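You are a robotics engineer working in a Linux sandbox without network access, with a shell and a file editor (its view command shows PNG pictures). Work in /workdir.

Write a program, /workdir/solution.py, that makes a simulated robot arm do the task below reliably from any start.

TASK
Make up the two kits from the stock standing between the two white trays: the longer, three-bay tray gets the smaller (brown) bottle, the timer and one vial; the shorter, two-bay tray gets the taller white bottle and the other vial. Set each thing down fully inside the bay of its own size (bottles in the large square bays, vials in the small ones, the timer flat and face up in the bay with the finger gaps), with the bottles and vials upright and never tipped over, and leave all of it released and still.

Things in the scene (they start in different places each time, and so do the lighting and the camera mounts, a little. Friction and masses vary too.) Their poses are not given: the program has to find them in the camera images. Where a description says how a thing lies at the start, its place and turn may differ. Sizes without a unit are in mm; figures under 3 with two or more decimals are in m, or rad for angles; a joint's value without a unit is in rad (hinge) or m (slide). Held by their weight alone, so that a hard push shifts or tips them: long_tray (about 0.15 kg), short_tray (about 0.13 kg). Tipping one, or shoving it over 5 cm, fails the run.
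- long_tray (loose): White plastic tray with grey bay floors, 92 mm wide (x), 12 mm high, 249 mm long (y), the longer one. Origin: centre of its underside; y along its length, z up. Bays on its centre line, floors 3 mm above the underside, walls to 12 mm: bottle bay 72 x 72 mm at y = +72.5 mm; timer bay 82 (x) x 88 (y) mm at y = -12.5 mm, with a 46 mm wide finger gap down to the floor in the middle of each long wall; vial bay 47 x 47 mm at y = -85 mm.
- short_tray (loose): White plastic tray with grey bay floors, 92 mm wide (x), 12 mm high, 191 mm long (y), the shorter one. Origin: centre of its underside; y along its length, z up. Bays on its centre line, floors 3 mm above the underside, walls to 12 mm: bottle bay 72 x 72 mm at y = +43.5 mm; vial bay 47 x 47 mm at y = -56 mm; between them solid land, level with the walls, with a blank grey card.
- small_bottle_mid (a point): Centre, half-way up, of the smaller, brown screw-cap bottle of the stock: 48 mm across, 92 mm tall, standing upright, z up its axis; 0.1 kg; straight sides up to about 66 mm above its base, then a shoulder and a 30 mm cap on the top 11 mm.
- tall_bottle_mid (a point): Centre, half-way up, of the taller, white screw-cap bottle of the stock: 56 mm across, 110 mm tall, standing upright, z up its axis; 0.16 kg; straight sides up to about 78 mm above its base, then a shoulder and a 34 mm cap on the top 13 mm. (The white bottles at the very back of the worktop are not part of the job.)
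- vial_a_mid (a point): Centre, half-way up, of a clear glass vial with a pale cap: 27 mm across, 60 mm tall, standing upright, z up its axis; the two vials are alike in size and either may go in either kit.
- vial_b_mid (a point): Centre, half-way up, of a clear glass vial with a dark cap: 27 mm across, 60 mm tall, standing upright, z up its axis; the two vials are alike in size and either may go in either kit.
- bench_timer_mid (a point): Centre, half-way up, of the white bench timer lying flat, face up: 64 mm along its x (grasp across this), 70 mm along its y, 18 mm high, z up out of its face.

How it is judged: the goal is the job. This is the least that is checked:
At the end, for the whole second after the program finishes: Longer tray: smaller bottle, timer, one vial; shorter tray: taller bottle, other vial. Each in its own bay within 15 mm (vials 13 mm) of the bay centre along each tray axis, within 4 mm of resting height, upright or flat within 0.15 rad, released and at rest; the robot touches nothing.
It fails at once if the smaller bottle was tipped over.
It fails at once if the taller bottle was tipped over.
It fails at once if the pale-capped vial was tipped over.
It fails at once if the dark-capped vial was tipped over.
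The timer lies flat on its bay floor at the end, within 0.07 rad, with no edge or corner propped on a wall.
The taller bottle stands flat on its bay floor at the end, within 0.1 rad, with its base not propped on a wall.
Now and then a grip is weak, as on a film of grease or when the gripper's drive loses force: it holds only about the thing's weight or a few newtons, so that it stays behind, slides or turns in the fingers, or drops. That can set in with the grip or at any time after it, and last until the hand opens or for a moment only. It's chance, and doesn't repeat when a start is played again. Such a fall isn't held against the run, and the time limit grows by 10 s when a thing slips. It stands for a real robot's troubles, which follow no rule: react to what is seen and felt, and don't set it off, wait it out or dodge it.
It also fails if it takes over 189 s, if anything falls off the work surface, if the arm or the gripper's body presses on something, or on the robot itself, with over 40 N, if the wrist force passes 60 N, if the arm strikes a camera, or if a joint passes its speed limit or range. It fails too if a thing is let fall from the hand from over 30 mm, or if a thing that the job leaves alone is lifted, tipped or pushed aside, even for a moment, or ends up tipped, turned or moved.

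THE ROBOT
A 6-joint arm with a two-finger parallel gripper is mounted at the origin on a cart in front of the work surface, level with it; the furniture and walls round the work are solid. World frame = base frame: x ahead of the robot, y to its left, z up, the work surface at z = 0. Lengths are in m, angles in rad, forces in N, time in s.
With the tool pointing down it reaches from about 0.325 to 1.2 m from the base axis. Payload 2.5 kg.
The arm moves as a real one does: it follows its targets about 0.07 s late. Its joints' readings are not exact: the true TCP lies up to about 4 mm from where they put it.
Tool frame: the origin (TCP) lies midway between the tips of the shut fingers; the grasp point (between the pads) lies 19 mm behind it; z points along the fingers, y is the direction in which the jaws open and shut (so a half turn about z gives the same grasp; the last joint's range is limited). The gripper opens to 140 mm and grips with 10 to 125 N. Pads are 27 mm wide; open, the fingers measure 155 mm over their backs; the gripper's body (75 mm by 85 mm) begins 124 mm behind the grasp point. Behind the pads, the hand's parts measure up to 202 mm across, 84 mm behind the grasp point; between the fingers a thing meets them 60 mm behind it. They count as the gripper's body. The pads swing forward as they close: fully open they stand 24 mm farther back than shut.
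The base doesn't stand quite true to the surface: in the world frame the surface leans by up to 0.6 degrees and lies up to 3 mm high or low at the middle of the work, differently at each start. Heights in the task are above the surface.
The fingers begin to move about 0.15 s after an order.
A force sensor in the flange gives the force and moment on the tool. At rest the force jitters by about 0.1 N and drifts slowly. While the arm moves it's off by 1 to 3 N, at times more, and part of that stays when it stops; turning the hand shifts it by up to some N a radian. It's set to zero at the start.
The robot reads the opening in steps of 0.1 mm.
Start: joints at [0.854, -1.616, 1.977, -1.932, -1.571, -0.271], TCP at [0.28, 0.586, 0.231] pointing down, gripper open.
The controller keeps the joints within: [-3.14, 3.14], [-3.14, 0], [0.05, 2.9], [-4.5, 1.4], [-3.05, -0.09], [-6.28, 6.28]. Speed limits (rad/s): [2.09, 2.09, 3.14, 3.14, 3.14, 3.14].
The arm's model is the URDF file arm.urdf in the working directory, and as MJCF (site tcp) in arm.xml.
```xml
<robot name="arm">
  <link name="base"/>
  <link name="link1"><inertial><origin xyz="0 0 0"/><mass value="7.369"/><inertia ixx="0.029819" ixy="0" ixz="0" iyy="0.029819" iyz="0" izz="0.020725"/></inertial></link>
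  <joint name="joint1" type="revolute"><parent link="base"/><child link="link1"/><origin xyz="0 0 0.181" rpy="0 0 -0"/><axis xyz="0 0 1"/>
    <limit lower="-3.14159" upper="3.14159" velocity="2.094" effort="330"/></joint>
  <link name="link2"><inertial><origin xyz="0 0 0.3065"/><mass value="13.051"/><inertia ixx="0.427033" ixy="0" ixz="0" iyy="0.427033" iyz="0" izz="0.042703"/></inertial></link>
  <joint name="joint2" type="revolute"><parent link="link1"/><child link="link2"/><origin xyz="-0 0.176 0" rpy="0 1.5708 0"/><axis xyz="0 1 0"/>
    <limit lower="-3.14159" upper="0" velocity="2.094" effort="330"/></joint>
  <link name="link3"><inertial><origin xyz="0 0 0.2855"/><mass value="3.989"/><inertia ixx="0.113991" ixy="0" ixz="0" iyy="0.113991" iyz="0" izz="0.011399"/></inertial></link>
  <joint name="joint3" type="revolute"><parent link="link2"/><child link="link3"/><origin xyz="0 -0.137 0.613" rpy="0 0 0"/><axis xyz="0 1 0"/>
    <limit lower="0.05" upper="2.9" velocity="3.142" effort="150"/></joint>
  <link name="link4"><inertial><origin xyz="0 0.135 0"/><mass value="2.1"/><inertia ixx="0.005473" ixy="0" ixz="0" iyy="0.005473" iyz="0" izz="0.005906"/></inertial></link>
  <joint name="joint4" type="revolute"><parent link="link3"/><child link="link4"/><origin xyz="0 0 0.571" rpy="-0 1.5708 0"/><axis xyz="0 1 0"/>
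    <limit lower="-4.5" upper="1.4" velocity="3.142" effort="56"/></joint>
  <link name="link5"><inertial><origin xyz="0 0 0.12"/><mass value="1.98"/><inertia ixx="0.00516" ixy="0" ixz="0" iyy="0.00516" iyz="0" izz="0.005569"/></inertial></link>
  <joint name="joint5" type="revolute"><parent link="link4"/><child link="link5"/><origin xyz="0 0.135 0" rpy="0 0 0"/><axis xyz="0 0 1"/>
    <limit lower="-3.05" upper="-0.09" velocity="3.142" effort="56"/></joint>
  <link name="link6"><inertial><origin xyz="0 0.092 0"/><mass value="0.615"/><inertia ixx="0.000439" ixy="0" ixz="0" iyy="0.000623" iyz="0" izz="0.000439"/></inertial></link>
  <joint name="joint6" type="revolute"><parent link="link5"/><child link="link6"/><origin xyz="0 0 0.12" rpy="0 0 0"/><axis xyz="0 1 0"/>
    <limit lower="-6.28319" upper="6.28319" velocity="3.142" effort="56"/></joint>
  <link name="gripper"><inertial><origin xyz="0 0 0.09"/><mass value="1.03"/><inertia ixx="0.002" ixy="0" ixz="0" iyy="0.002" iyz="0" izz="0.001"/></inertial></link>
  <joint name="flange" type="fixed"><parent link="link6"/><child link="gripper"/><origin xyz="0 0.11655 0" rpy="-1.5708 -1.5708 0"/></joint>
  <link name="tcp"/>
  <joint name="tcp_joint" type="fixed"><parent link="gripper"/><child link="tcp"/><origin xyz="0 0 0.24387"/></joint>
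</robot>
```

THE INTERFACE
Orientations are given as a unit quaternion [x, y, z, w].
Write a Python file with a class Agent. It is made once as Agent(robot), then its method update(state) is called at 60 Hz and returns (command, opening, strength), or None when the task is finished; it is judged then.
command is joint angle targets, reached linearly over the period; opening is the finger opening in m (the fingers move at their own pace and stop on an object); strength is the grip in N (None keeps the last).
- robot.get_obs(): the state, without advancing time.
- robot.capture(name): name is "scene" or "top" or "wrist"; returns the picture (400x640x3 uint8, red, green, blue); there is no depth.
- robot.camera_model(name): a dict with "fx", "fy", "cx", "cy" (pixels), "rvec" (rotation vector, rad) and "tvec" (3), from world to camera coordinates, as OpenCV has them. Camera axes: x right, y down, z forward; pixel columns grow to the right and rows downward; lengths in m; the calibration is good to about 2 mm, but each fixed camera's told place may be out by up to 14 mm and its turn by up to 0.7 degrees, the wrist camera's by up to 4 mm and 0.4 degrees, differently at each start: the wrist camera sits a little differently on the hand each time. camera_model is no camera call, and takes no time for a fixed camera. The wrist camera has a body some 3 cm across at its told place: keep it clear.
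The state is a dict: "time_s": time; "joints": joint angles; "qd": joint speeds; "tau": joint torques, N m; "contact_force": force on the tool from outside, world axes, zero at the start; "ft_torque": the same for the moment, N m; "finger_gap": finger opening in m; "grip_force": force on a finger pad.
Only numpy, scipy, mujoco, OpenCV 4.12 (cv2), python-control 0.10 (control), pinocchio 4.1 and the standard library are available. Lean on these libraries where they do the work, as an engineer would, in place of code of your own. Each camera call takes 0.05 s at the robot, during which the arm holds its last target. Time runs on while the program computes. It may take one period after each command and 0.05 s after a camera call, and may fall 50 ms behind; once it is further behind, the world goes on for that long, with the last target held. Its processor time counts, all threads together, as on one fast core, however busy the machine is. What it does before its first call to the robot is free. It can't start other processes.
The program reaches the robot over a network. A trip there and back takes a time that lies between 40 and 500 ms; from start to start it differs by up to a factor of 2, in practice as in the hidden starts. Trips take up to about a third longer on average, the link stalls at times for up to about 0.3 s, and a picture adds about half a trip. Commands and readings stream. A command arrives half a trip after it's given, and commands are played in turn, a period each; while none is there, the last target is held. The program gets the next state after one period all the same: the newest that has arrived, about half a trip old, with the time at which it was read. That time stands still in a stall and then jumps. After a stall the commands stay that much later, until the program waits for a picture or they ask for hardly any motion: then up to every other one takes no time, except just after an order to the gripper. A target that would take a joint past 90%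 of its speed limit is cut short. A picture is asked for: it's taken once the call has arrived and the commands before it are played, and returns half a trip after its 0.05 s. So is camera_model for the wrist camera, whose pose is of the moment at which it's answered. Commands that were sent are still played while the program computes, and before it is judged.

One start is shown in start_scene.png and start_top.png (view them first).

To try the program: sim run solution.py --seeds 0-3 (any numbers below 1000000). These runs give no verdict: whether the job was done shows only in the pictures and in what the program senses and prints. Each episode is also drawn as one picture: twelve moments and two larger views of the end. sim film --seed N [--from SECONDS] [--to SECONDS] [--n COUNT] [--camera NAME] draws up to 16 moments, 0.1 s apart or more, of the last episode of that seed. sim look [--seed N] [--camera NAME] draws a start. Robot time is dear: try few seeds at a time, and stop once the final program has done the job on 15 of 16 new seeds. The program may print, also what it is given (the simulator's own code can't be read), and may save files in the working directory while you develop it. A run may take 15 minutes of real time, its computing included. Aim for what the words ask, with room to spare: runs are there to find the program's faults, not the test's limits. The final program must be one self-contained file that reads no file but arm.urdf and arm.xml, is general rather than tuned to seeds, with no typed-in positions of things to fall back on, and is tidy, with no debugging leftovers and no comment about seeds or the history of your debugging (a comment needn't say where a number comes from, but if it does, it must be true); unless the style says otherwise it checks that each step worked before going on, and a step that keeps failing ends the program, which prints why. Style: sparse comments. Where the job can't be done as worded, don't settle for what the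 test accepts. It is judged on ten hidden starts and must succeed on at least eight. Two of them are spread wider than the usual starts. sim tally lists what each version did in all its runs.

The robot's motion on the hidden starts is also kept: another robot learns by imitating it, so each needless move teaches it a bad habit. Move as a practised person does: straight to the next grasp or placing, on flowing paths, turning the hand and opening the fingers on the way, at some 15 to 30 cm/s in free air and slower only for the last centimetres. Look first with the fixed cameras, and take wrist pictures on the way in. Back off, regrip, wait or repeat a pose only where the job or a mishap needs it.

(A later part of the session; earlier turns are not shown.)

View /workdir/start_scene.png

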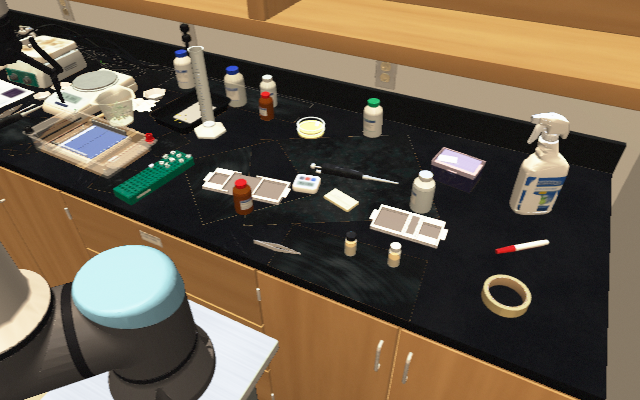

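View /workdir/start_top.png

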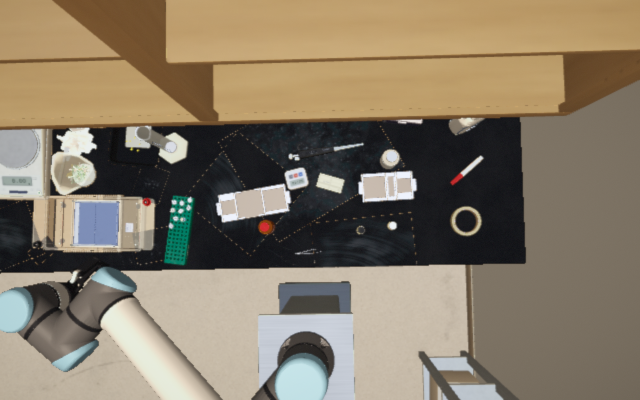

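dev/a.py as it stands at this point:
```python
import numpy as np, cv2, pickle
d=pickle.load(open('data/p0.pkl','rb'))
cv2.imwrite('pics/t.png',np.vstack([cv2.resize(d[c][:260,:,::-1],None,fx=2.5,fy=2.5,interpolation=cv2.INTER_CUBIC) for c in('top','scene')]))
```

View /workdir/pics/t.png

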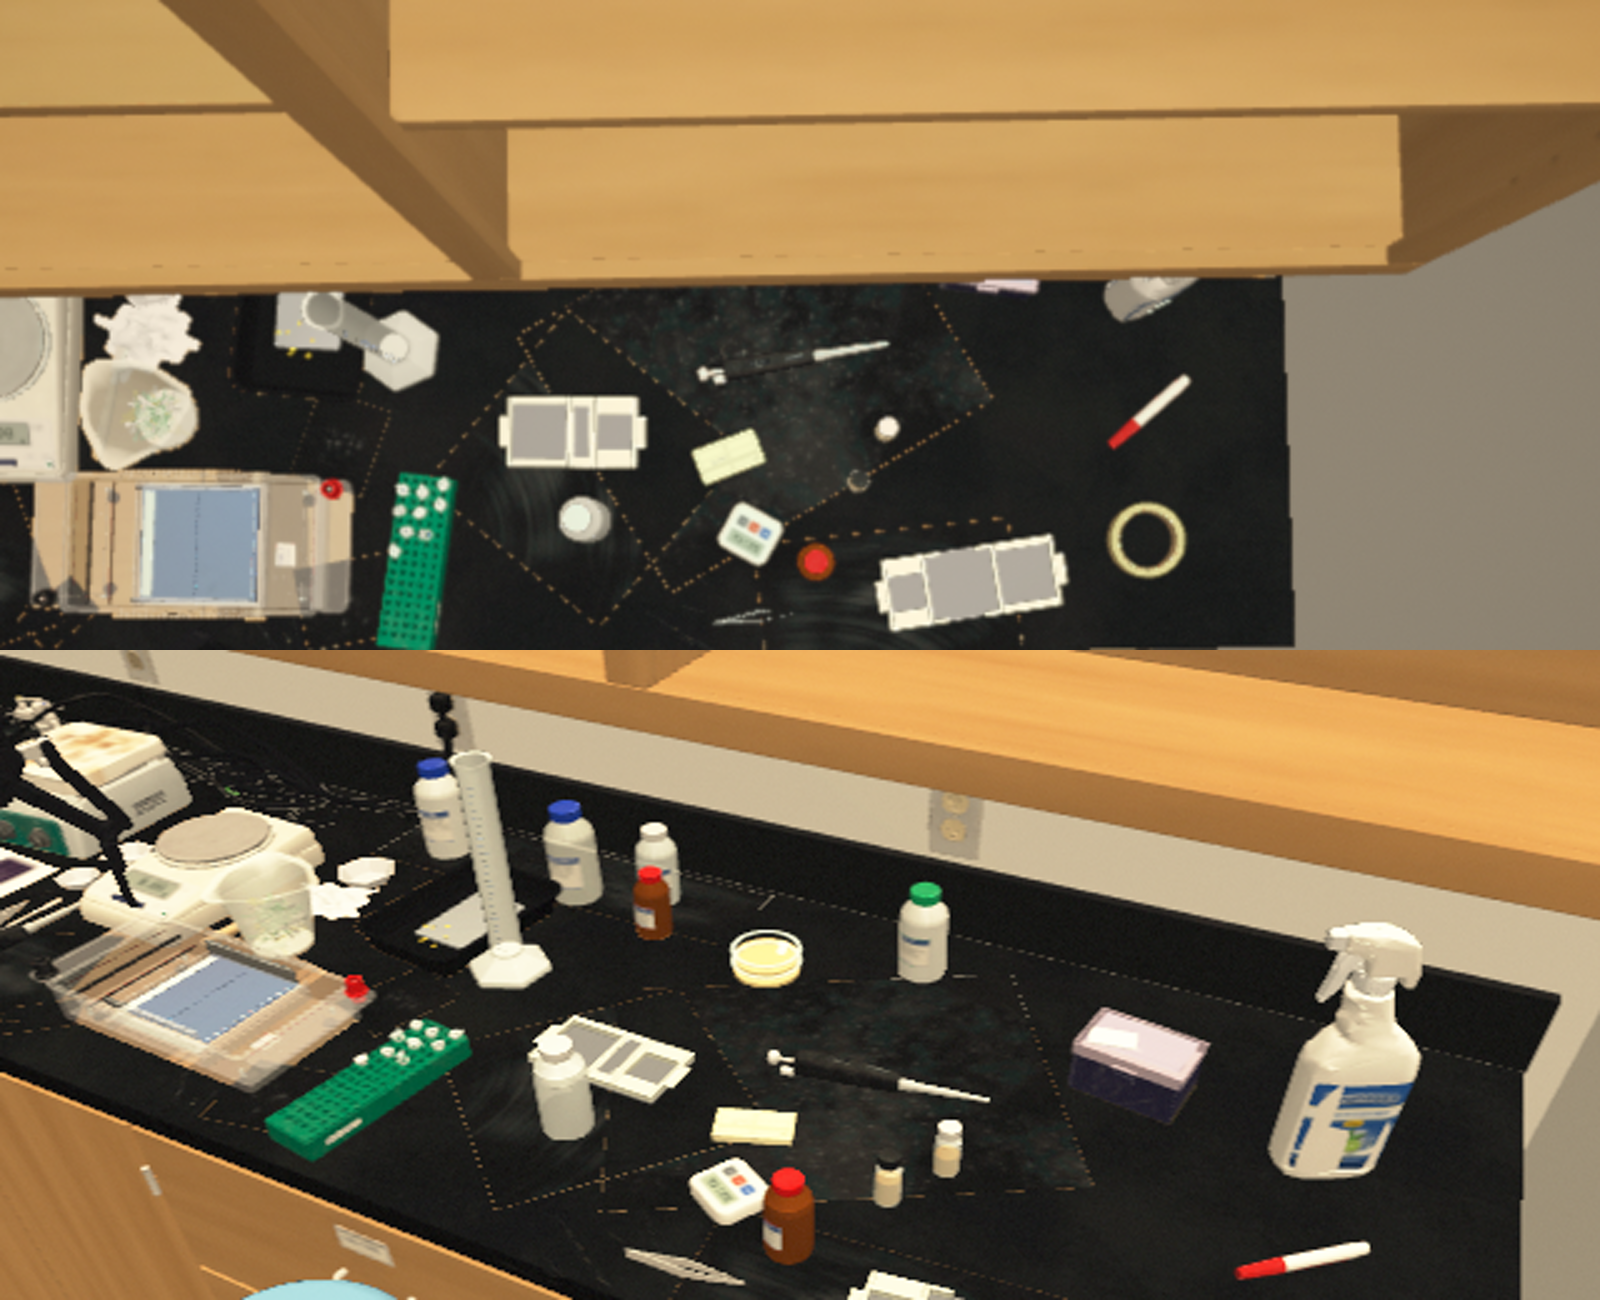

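```bash
cd /workdir; cat > dev/a.py <<'E'
import numpy as np, cv2, pickle
np.set_printoptions(precision=3,suppress=True)
d=pickle.load(open('data/p0.pkl','rb'))
def P(M):
    K=np.array([[M['fx'],0,M['cx']],[0,M['fy'],M['cy']],[0,0,1]]); return K@np.c_[cv2.Rodrigues(M['rvec'])[0],M['tvec']]
def tri(a,b):
    X=cv2.triangulatePoints(P(d['top_m']),P(d['scene_m']),np.array(a,float)/2.5,(np.array(b,float)-[0,650])/2.5); return (X[:3]/X[3]).T
print('shelf',tri((520,277),(645,688)))
print('cyl top',tri((322,310),(472,760)),'base',tri((397,348),(510,960)))
print('red',tri((816,562),(788,1180)),'pale',tri((887,427),(949,1127)), 'tall',tri((578,519),(555,1044)))
print('rack',tri((455,480),(470,1035)))
def at(c,uv,z):
    p=P(d[c+'_m']); x=np.linalg.solve(np.c_[p[:,0],p[:,1],p[:,2]*z+p[:,3]],[uv[0]/2.5,uv[1]/2.5,1]); return x[:2]/x[2]
for uv in [(700,375),(888,345),(1147,540),(800,648),(800,285),(1280,400),(740,617)]: print(uv,at('top',uv,0))
print(at('scene',(1330,510),0),at('scene',(650,280),0))
E
python dev/a.py
```

```text
shelf [[0.721 0.204 0.393]]
cyl top [[0.717 0.447 0.278]] base [[0.717 0.449 0.013]]
red [[ 0.424 -0.096  0.094]] pale [[ 0.593 -0.19   0.061]] tall [[0.484 0.197 0.114]]
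rack [[0.541 0.369 0.035]]
(700, 375) [0.668 0.062]
(888, 345) [ 0.703 -0.188]
(1147, 540) [ 0.439 -0.524]
(800, 648) [ 0.305 -0.064]
(800, 285) [ 0.785 -0.073]
(1280, 400) [ 0.62  -0.705]
(740, 617) [0.347 0.015]
[ 0.788 -0.555] [0.88  0.326]
```

```bash
cd /workdir; cat > dev/survey.py <<'E'
import numpy as np, cv2, pickle, os, mujoco, time
from scipy.spatial.transform import Rotation as Ro
m=mujoco.MjModel.from_xml_path('arm.xml'); d=mujoco.MjData(m)
def fk(q):
    d.qpos[:]=q; mujoco.mj_kinematics(m,d); return d.site_xpos[0].copy(), d.site_xmat[0].reshape(3,3).copy()
def ik(p,R,q):
    q=q.copy(); J=np.zeros((6,6))
    for _ in range(3):
        pp,RR=fk(q); mujoco.mj_comPos(m,d); mujoco.mj_jacSite(m,d,J[:3],J[3:],0)
        q+=np.linalg.solve(J,np.r_[p-pp,cv2.Rodrigues(R@RR.T)[0].ravel()])
    return q
def rot(y): return np.array([[np.cos(y),np.sin(y),0],[np.sin(y),-np.cos(y),0],[0,0,-1]])
class Agent:
    def __init__(s,r):
        s.r=r; s.g=s.run(); s.log=[]
    def update(s,st):
        s.st=st; s.log.append((st['time_s'],st['joints'],st['finger_gap'],st['contact_force'],st['grip_force'],getattr(s,'q',None)))
        return next(s.g,None)
    def run(s):
        D=[]; q=s.q=np.array(s.st['joints']); p,R=fk(q); y=np.arctan2(R[1,0],R[0,0])
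        def cap(c,gap):
            im=s.r.capture(c); o=s.r.get_obs()
            D.append(dict(cam=c,im=im,m=s.r.camera_model(c) if c!='wrist' or len(D)<4 else None,q=s.q.copy(),qo=o['joints'],gap=gap))
        cap('top',.14);cap('scene',.14);cap('wrist',.14)
        x=np.r_[p,y]
        for g,gap,ex in [((.48,.2,.17,1.57),.09,0),((.55,.1,.33,1.57),.14,1),((.58,0,.16,1.57),.06,0),((.45,-.05,.16,2.4),.03,0),((.5,-.15,.16,3.14),.09,1),((.48,-.3,.16,1.57),.06,1),((.58,-.2,.16,.8),0.0,0),((.50,-.2,.30,0),.027,1),((.45,0.,.15,0),.056,1)]:
            g=np.array(g); T=max(np.linalg.norm(g[:3]-x[:3])/.2,abs(g[3]-x[3])/1.0)+.4; n=int(T*60)
            for i in range(1,n+16):
                t=min(i/n,1); u=t**3*(10-15*t+6*t*t); z=x+(g-x)*u
                s.q=ik(z[:3],rot(z[3]),s.q); yield s.q,gap,20
            x=g; cap('wrist',gap)
            if ex: cap('scene',gap)
        pickle.dump((D,s.log),open(f'data/s{int(D[0]["im"].sum())%100000}.pkl','wb'))
E
sim run dev/survey.py --seeds 22-23; ls data
```

```text
seed 22: ran (22.25 s)
  peaks (forces smoothed over 0.04 s; joint_speed as a share of its limit): {'wrist_N': 4.48, 'joint_speed': 0.52}
seed 23: ran (25.22 s)
  peaks (forces smoothed over 0.04 s; joint_speed as a share of its limit): {'wrist_N': 3.55, 'joint_speed': 0.52}
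seed 22 drawn, picture: /workdir/pics/film_4_22.png
seed 23 drawn, picture: /workdir/pics/film_4_23.png
2 run
p0.pkl
p1.pkl
s17528.pkl
s61063.pkl
```

```bash
cd /workdir; cat > dev/a.py <<'E'
import numpy as np, cv2, pickle
for f in ('s17528','s61063'):
    D,log=pickle.load(open(f'data/{f}.pkl','rb'))
    W=[x['im'][:,:,::-1] for x in D if x['cam']=='wrist'][1:]
    cv2.imwrite(f'pics/w_{f}.png',np.vstack([np.hstack(W[3*i:3*i+3]) for i in range(3)]))
    W=[x['im'][:,:,::-1] for x in D if x['cam']=='scene'][2:]
    cv2.imwrite(f'pics/s_{f}.png',cv2.resize(np.vstack([np.hstack(W[2*i:2*i+2]) for i in range(2)]),None,fx=1.5,fy=1.5))
    print([np.abs(x['q']-x['qo']).max().round(5) for x in D])
E
python dev/a.py
```

View /workdir/pics/w_s17528.png

View /workdir/pics/w_s61063.png

View /workdir/pics/s_s61063.png

```text
[np.float64(8e-05), np.float64(5e-05), np.float64(3e-05), np.float64(5e-05), np.float64(3e-05), np.float64(3e-05), np.float64(3e-05), np.float64(3e-05), np.float64(4e-05), np.float64(4e-05), np.float64(6e-05), np.float64(4e-05), np.float64(2e-05), np.float64(7e-05), np.float64(3e-05), np.float64(7e-05), np.float64(4e-05)]
[np.float64(4e-05), np.float64(6e-05), np.float64(5e-05), np.float64(4e-05), np.float64(5e-05), np.float64(4e-05), np.float64(3e-05), np.float64(4e-05), np.float64(5e-05), np.float64(2e-05), np.float64(6e-05), np.float64(4e-05), np.float64(4e-05), np.float64(5e-05), np.float64(4e-05), np.float64(3e-05), np.float64(4e-05)]
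```

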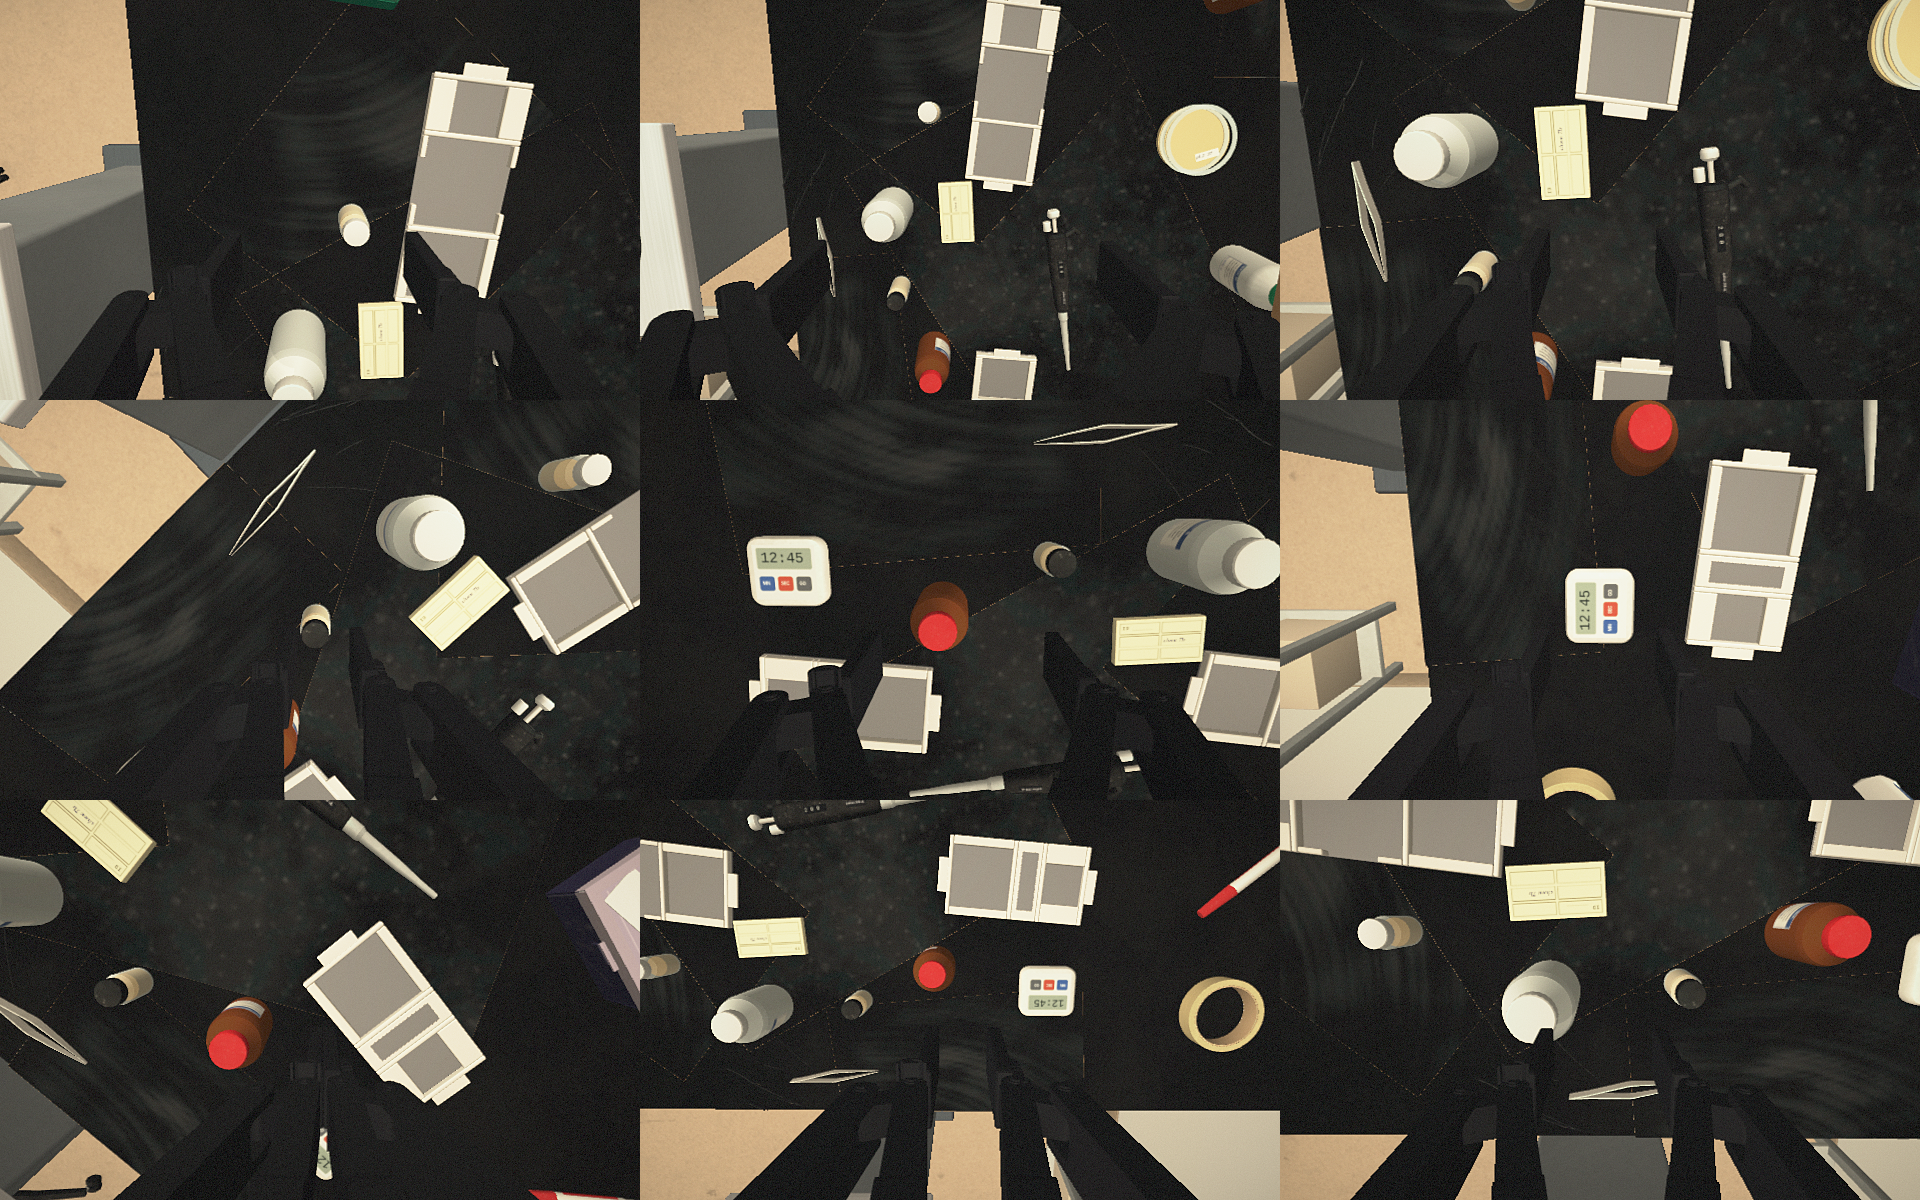

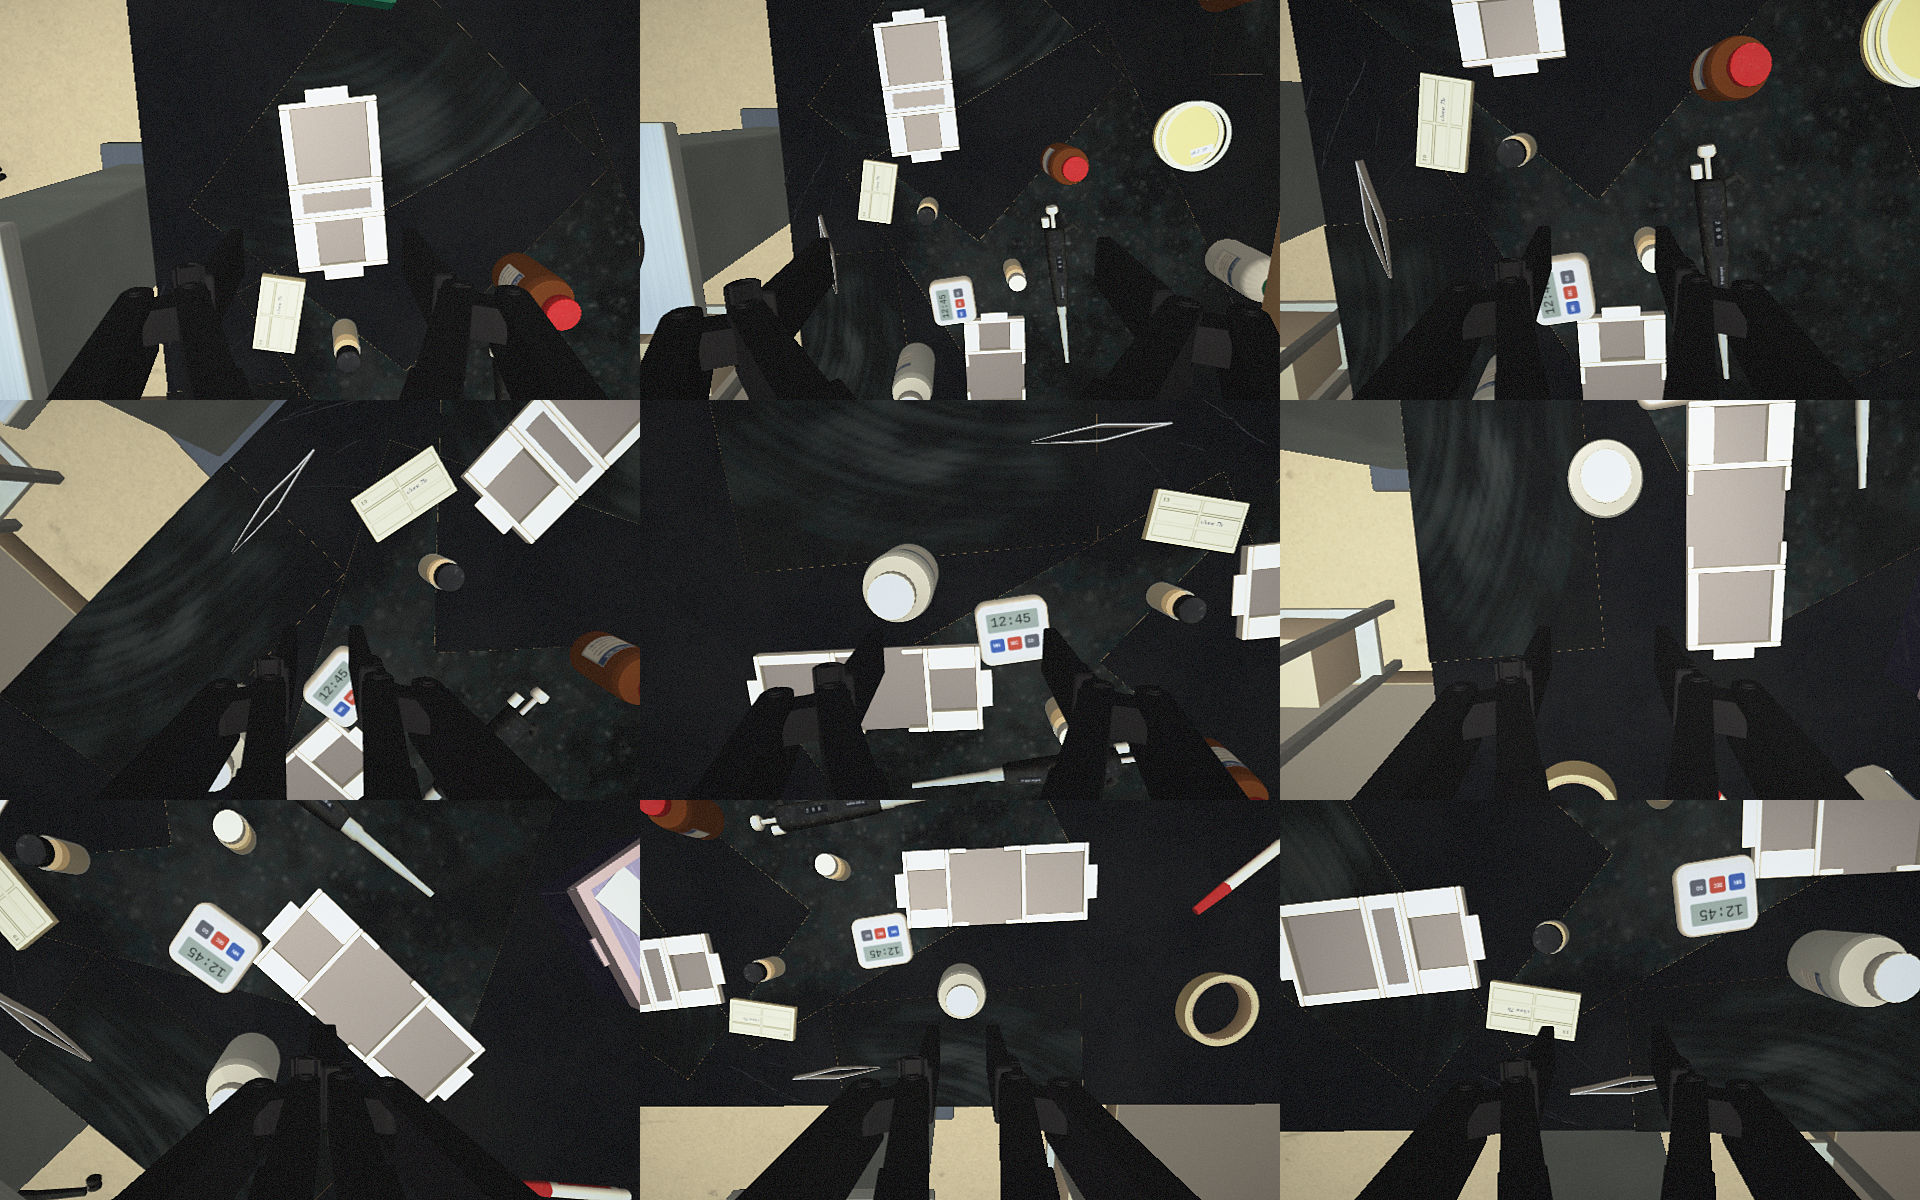

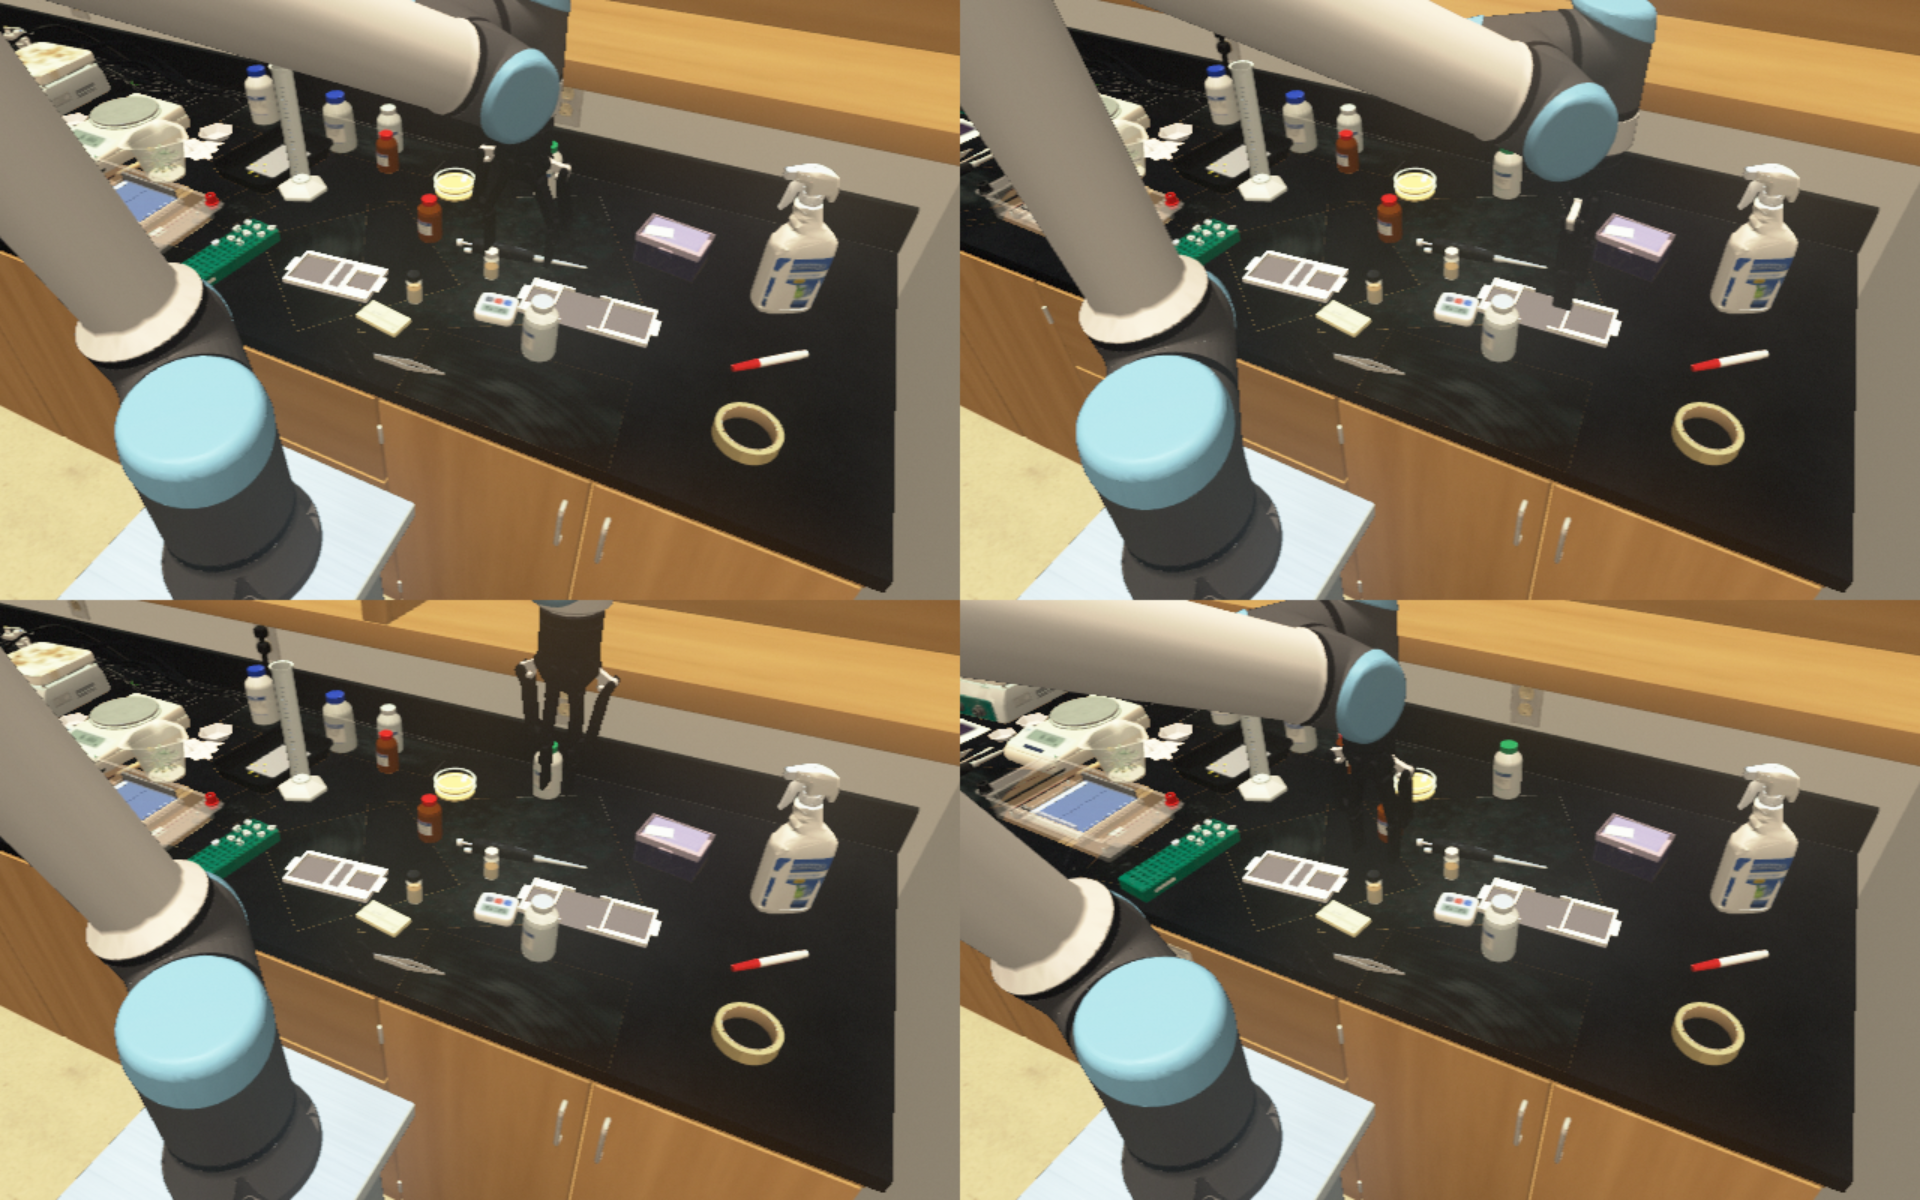

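```bash
cd /workdir; cat > dev/u.py <<'E'
import numpy as np, cv2, pickle, sys
sys.path.insert(0,'dev')
from survey import fk
np.set_printoptions(precision=4,suppress=True,linewidth=160)
def KRt(M):
    return np.array([[M['fx'],0,M['cx']],[0,M['fy'],M['cy']],[0,0,1]]),cv2.Rodrigues(np.array(M['rvec']))[0],np.array(M['tvec'])
def load(f):
    D,log=pickle.load(open(f'data/{f}.pkl','rb'))
    K,R,t=KRt(D[2]['m']); p,Rt=fk(D[2]['q']); Rc=R@Rt; tc=R@p+t
    for x in D:
        if x['cam']=='wrist':
            p,Rt=fk(x['q']); R=Rc@Rt.T; x['P']=K@np.c_[R,tc-R@p]
            if x['m']: print('chk',np.abs(KRt(x['m'])[2]-(tc-R@p)).max())
        else:
            K2,R,t=KRt(x['m']); x['P']=K2@np.c_[R,t]
    return D,log
def rect(x,z,c,w,h,s):
    P=x['P']; H=np.c_[P[:,0],P[:,1],P[:,2]*z+P[:,3]]@np.array([[0,-s,c[0]+h/2],[-s,0,c[1]+w/2],[0,0,1]])
    return cv2.warpPerspective(x['im'][:,:,::-1],H,(int(w/s),int(h/s)),flags=cv2.WARP_INVERSE_MAP|cv2.INTER_CUBIC)
E
cat > dev/a.py <<'E'
from u import *
for f in ('s17528','s61063'):
    D,log=load(f)
    W=[x for x in D if x['cam']=='wrist'][1:]
    def wood(im):
        im=im.astype(int); return (im[...,0]>80)&(im[...,0]-im[...,2]>35)
    def xat(P,u,v,z):
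        x=np.linalg.solve(np.c_[P[:,0],P[:,1],P[:,2]*z+P[:,3]],[u,v,1]); return x[:2]/x[2]
    t=wood(D[0]['im']); vt=np.where(t[:150,300])[0].max()+.5
    s=wood(D[1]['im']); col=D[1]['im'][:110,330]; 
    hs=cv2.cvtColor(D[1]['im'],cv2.COLOR_RGB2HSV)[:110,330]; vs=np.where((hs[:,1]>110)&(hs[:,2]>80)&(np.arange(110)<70))[0].max()+.5
    w=W[1]['im']; print(w[330,615:].tolist()); ww=wood(w)[330]; uw=np.where(ww[600:])[0]; uw=600+(uw.min() if len(uw) else 40)-.5
    print(vt,vs,uw)
    for z in (.32,.34,.36,.38,.40,.42): print(z,xat(D[0]['P'],300,vt,z),xat(D[1]['P'],330,vs,z),xat(W[1]['P'],uw,330,z))
D,log=load('s17528');W=[x for x in D if x['cam']=='wrist'][1:]
a=rect(W[0],.012,(.62,.22),.3,.15,.00025); b=rect(W[5],.012,(.6,-.25),.3,.15,.00025); c=rect(W[5],.018,(.48,-.26),.3,.1,.00025)
cv2.imwrite('pics/t.png',np.vstack([a,b,c]))
D2,_=load('s61063');W2=[x for x in D2 if x['cam']=='wrist'][1:]
def cr(x,u,v,r=70): return cv2.resize(cv2.getRectSubPix(np.ascontiguousarray(x['im'][:,:,::-1]),(2*r,2*r),(u,v)),(480,480),interpolation=cv2.INTER_CUBIC)
T=[cr(W[3],575,70,50),cr(W[6],125,185,50),cr(W[8],530,135),cr(W[4],570,155),cr(W2[6],55,55,50),cr(W2[8],272,137,50),cr(W2[4],260,180),cr(W[3],315,225,50)]
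cv2.imwrite('pics/t2.png',np.vstack([np.hstack(T[:4]),np.hstack(T[4:])]))
g=[x for x in D2 if x['cam']=='scene'][4]; 
cv2.imwrite('pics/t3.png',np.hstack([cv2.resize(g['im'][:200,310:450,::-1],None,fx=4,fy=4,interpolation=cv2.INTER_CUBIC),cv2.resize((255*(W2[0]['im'][:,:,::-1]/255)**.4).astype('u1'),None,fx=2,fy=2)]))
E
python dev/a.py
```

View /workdir/pics/t.png

View /workdir/pics/t2.png

View /workdir/pics/t3.png

```text
chk 4.440892098500626e-16
chk 2.863626558385901e-05
[[26, 20, 26], [37, 33, 31], [23, 21, 19], [28, 27, 23], [28, 28, 32], [32, 35, 28], [31, 31, 34], [28, 30, 23], [19, 21, 14], [31, 35, 35], [27, 32, 22], [41, 38, 38], [33, 34, 38], [30, 31, 31], [38, 35, 33], [35, 36, 32], [40, 43, 38], [40, 37, 37], [34, 37, 31], [23, 20, 20], [22, 30, 31], [20, 18, 25], [32, 29, 28], [35, 37, 36], [36, 32, 32]]
116.5 38.5 639.5
0.32 [ 0.7288 -0.0401] [0.7987 0.0519] [0.7556 0.0381]
0.34 [ 0.7241 -0.0405] [0.7543 0.0304] [0.7379 0.05  ]
0.36 [ 0.7194 -0.041 ] [0.71   0.0089] [0.7203 0.0619]
0.38 [ 0.7146 -0.0414] [ 0.6657 -0.0126] [0.7026 0.0738]
0.4 [ 0.7099 -0.0419] [ 0.6214 -0.0341] [0.685  0.0857]
0.42 [ 0.7052 -0.0423] [ 0.5771 -0.0556] [0.6673 0.0976]
chk 4.440892098500626e-16
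chk 2.9862832138294326e-05
[[6, 11, 15], [22, 19, 14], [16, 18, 12], [34, 28, 28], [13, 19, 18], [22, 24, 17], [23, 19, 21], [20, 19, 17], [10, 16, 7], [29, 29, 29], [35, 32, 31], [18, 13, 16], [20, 12, 21], [30, 20, 18], [24, 30, 32], [10, 14, 17], [14, 15, 18], [25, 12, 21], [17, 23, 13], [6, 16, 13], [25, 19, 23], [22, 23, 26], [89, 70, 47], [99, 78, 51], [96, 73, 48]]
126.5 47.5 636.5
0.32 [ 0.7261 -0.0217] [0.7439 0.0093] [0.7537 0.0381]
0.34 [ 0.7218 -0.0225] [ 0.7015 -0.0092] [0.7362 0.05  ]
0.36 [ 0.7175 -0.0234] [ 0.659  -0.0276] [0.7187 0.0619]
0.38 [ 0.7132 -0.0242] [ 0.6165 -0.0461] [0.7012 0.0738]
0.4 [ 0.7089 -0.0251] [ 0.5741 -0.0646] [0.6837 0.0857]
0.42 [ 0.7046 -0.0259] [ 0.5316 -0.0831] [0.6662 0.0976]
chk 4.440892098500626e-16
chk 2.863626558385901e-05
chk 4.440892098500626e-16
chk 2.9862832138294326e-05
```

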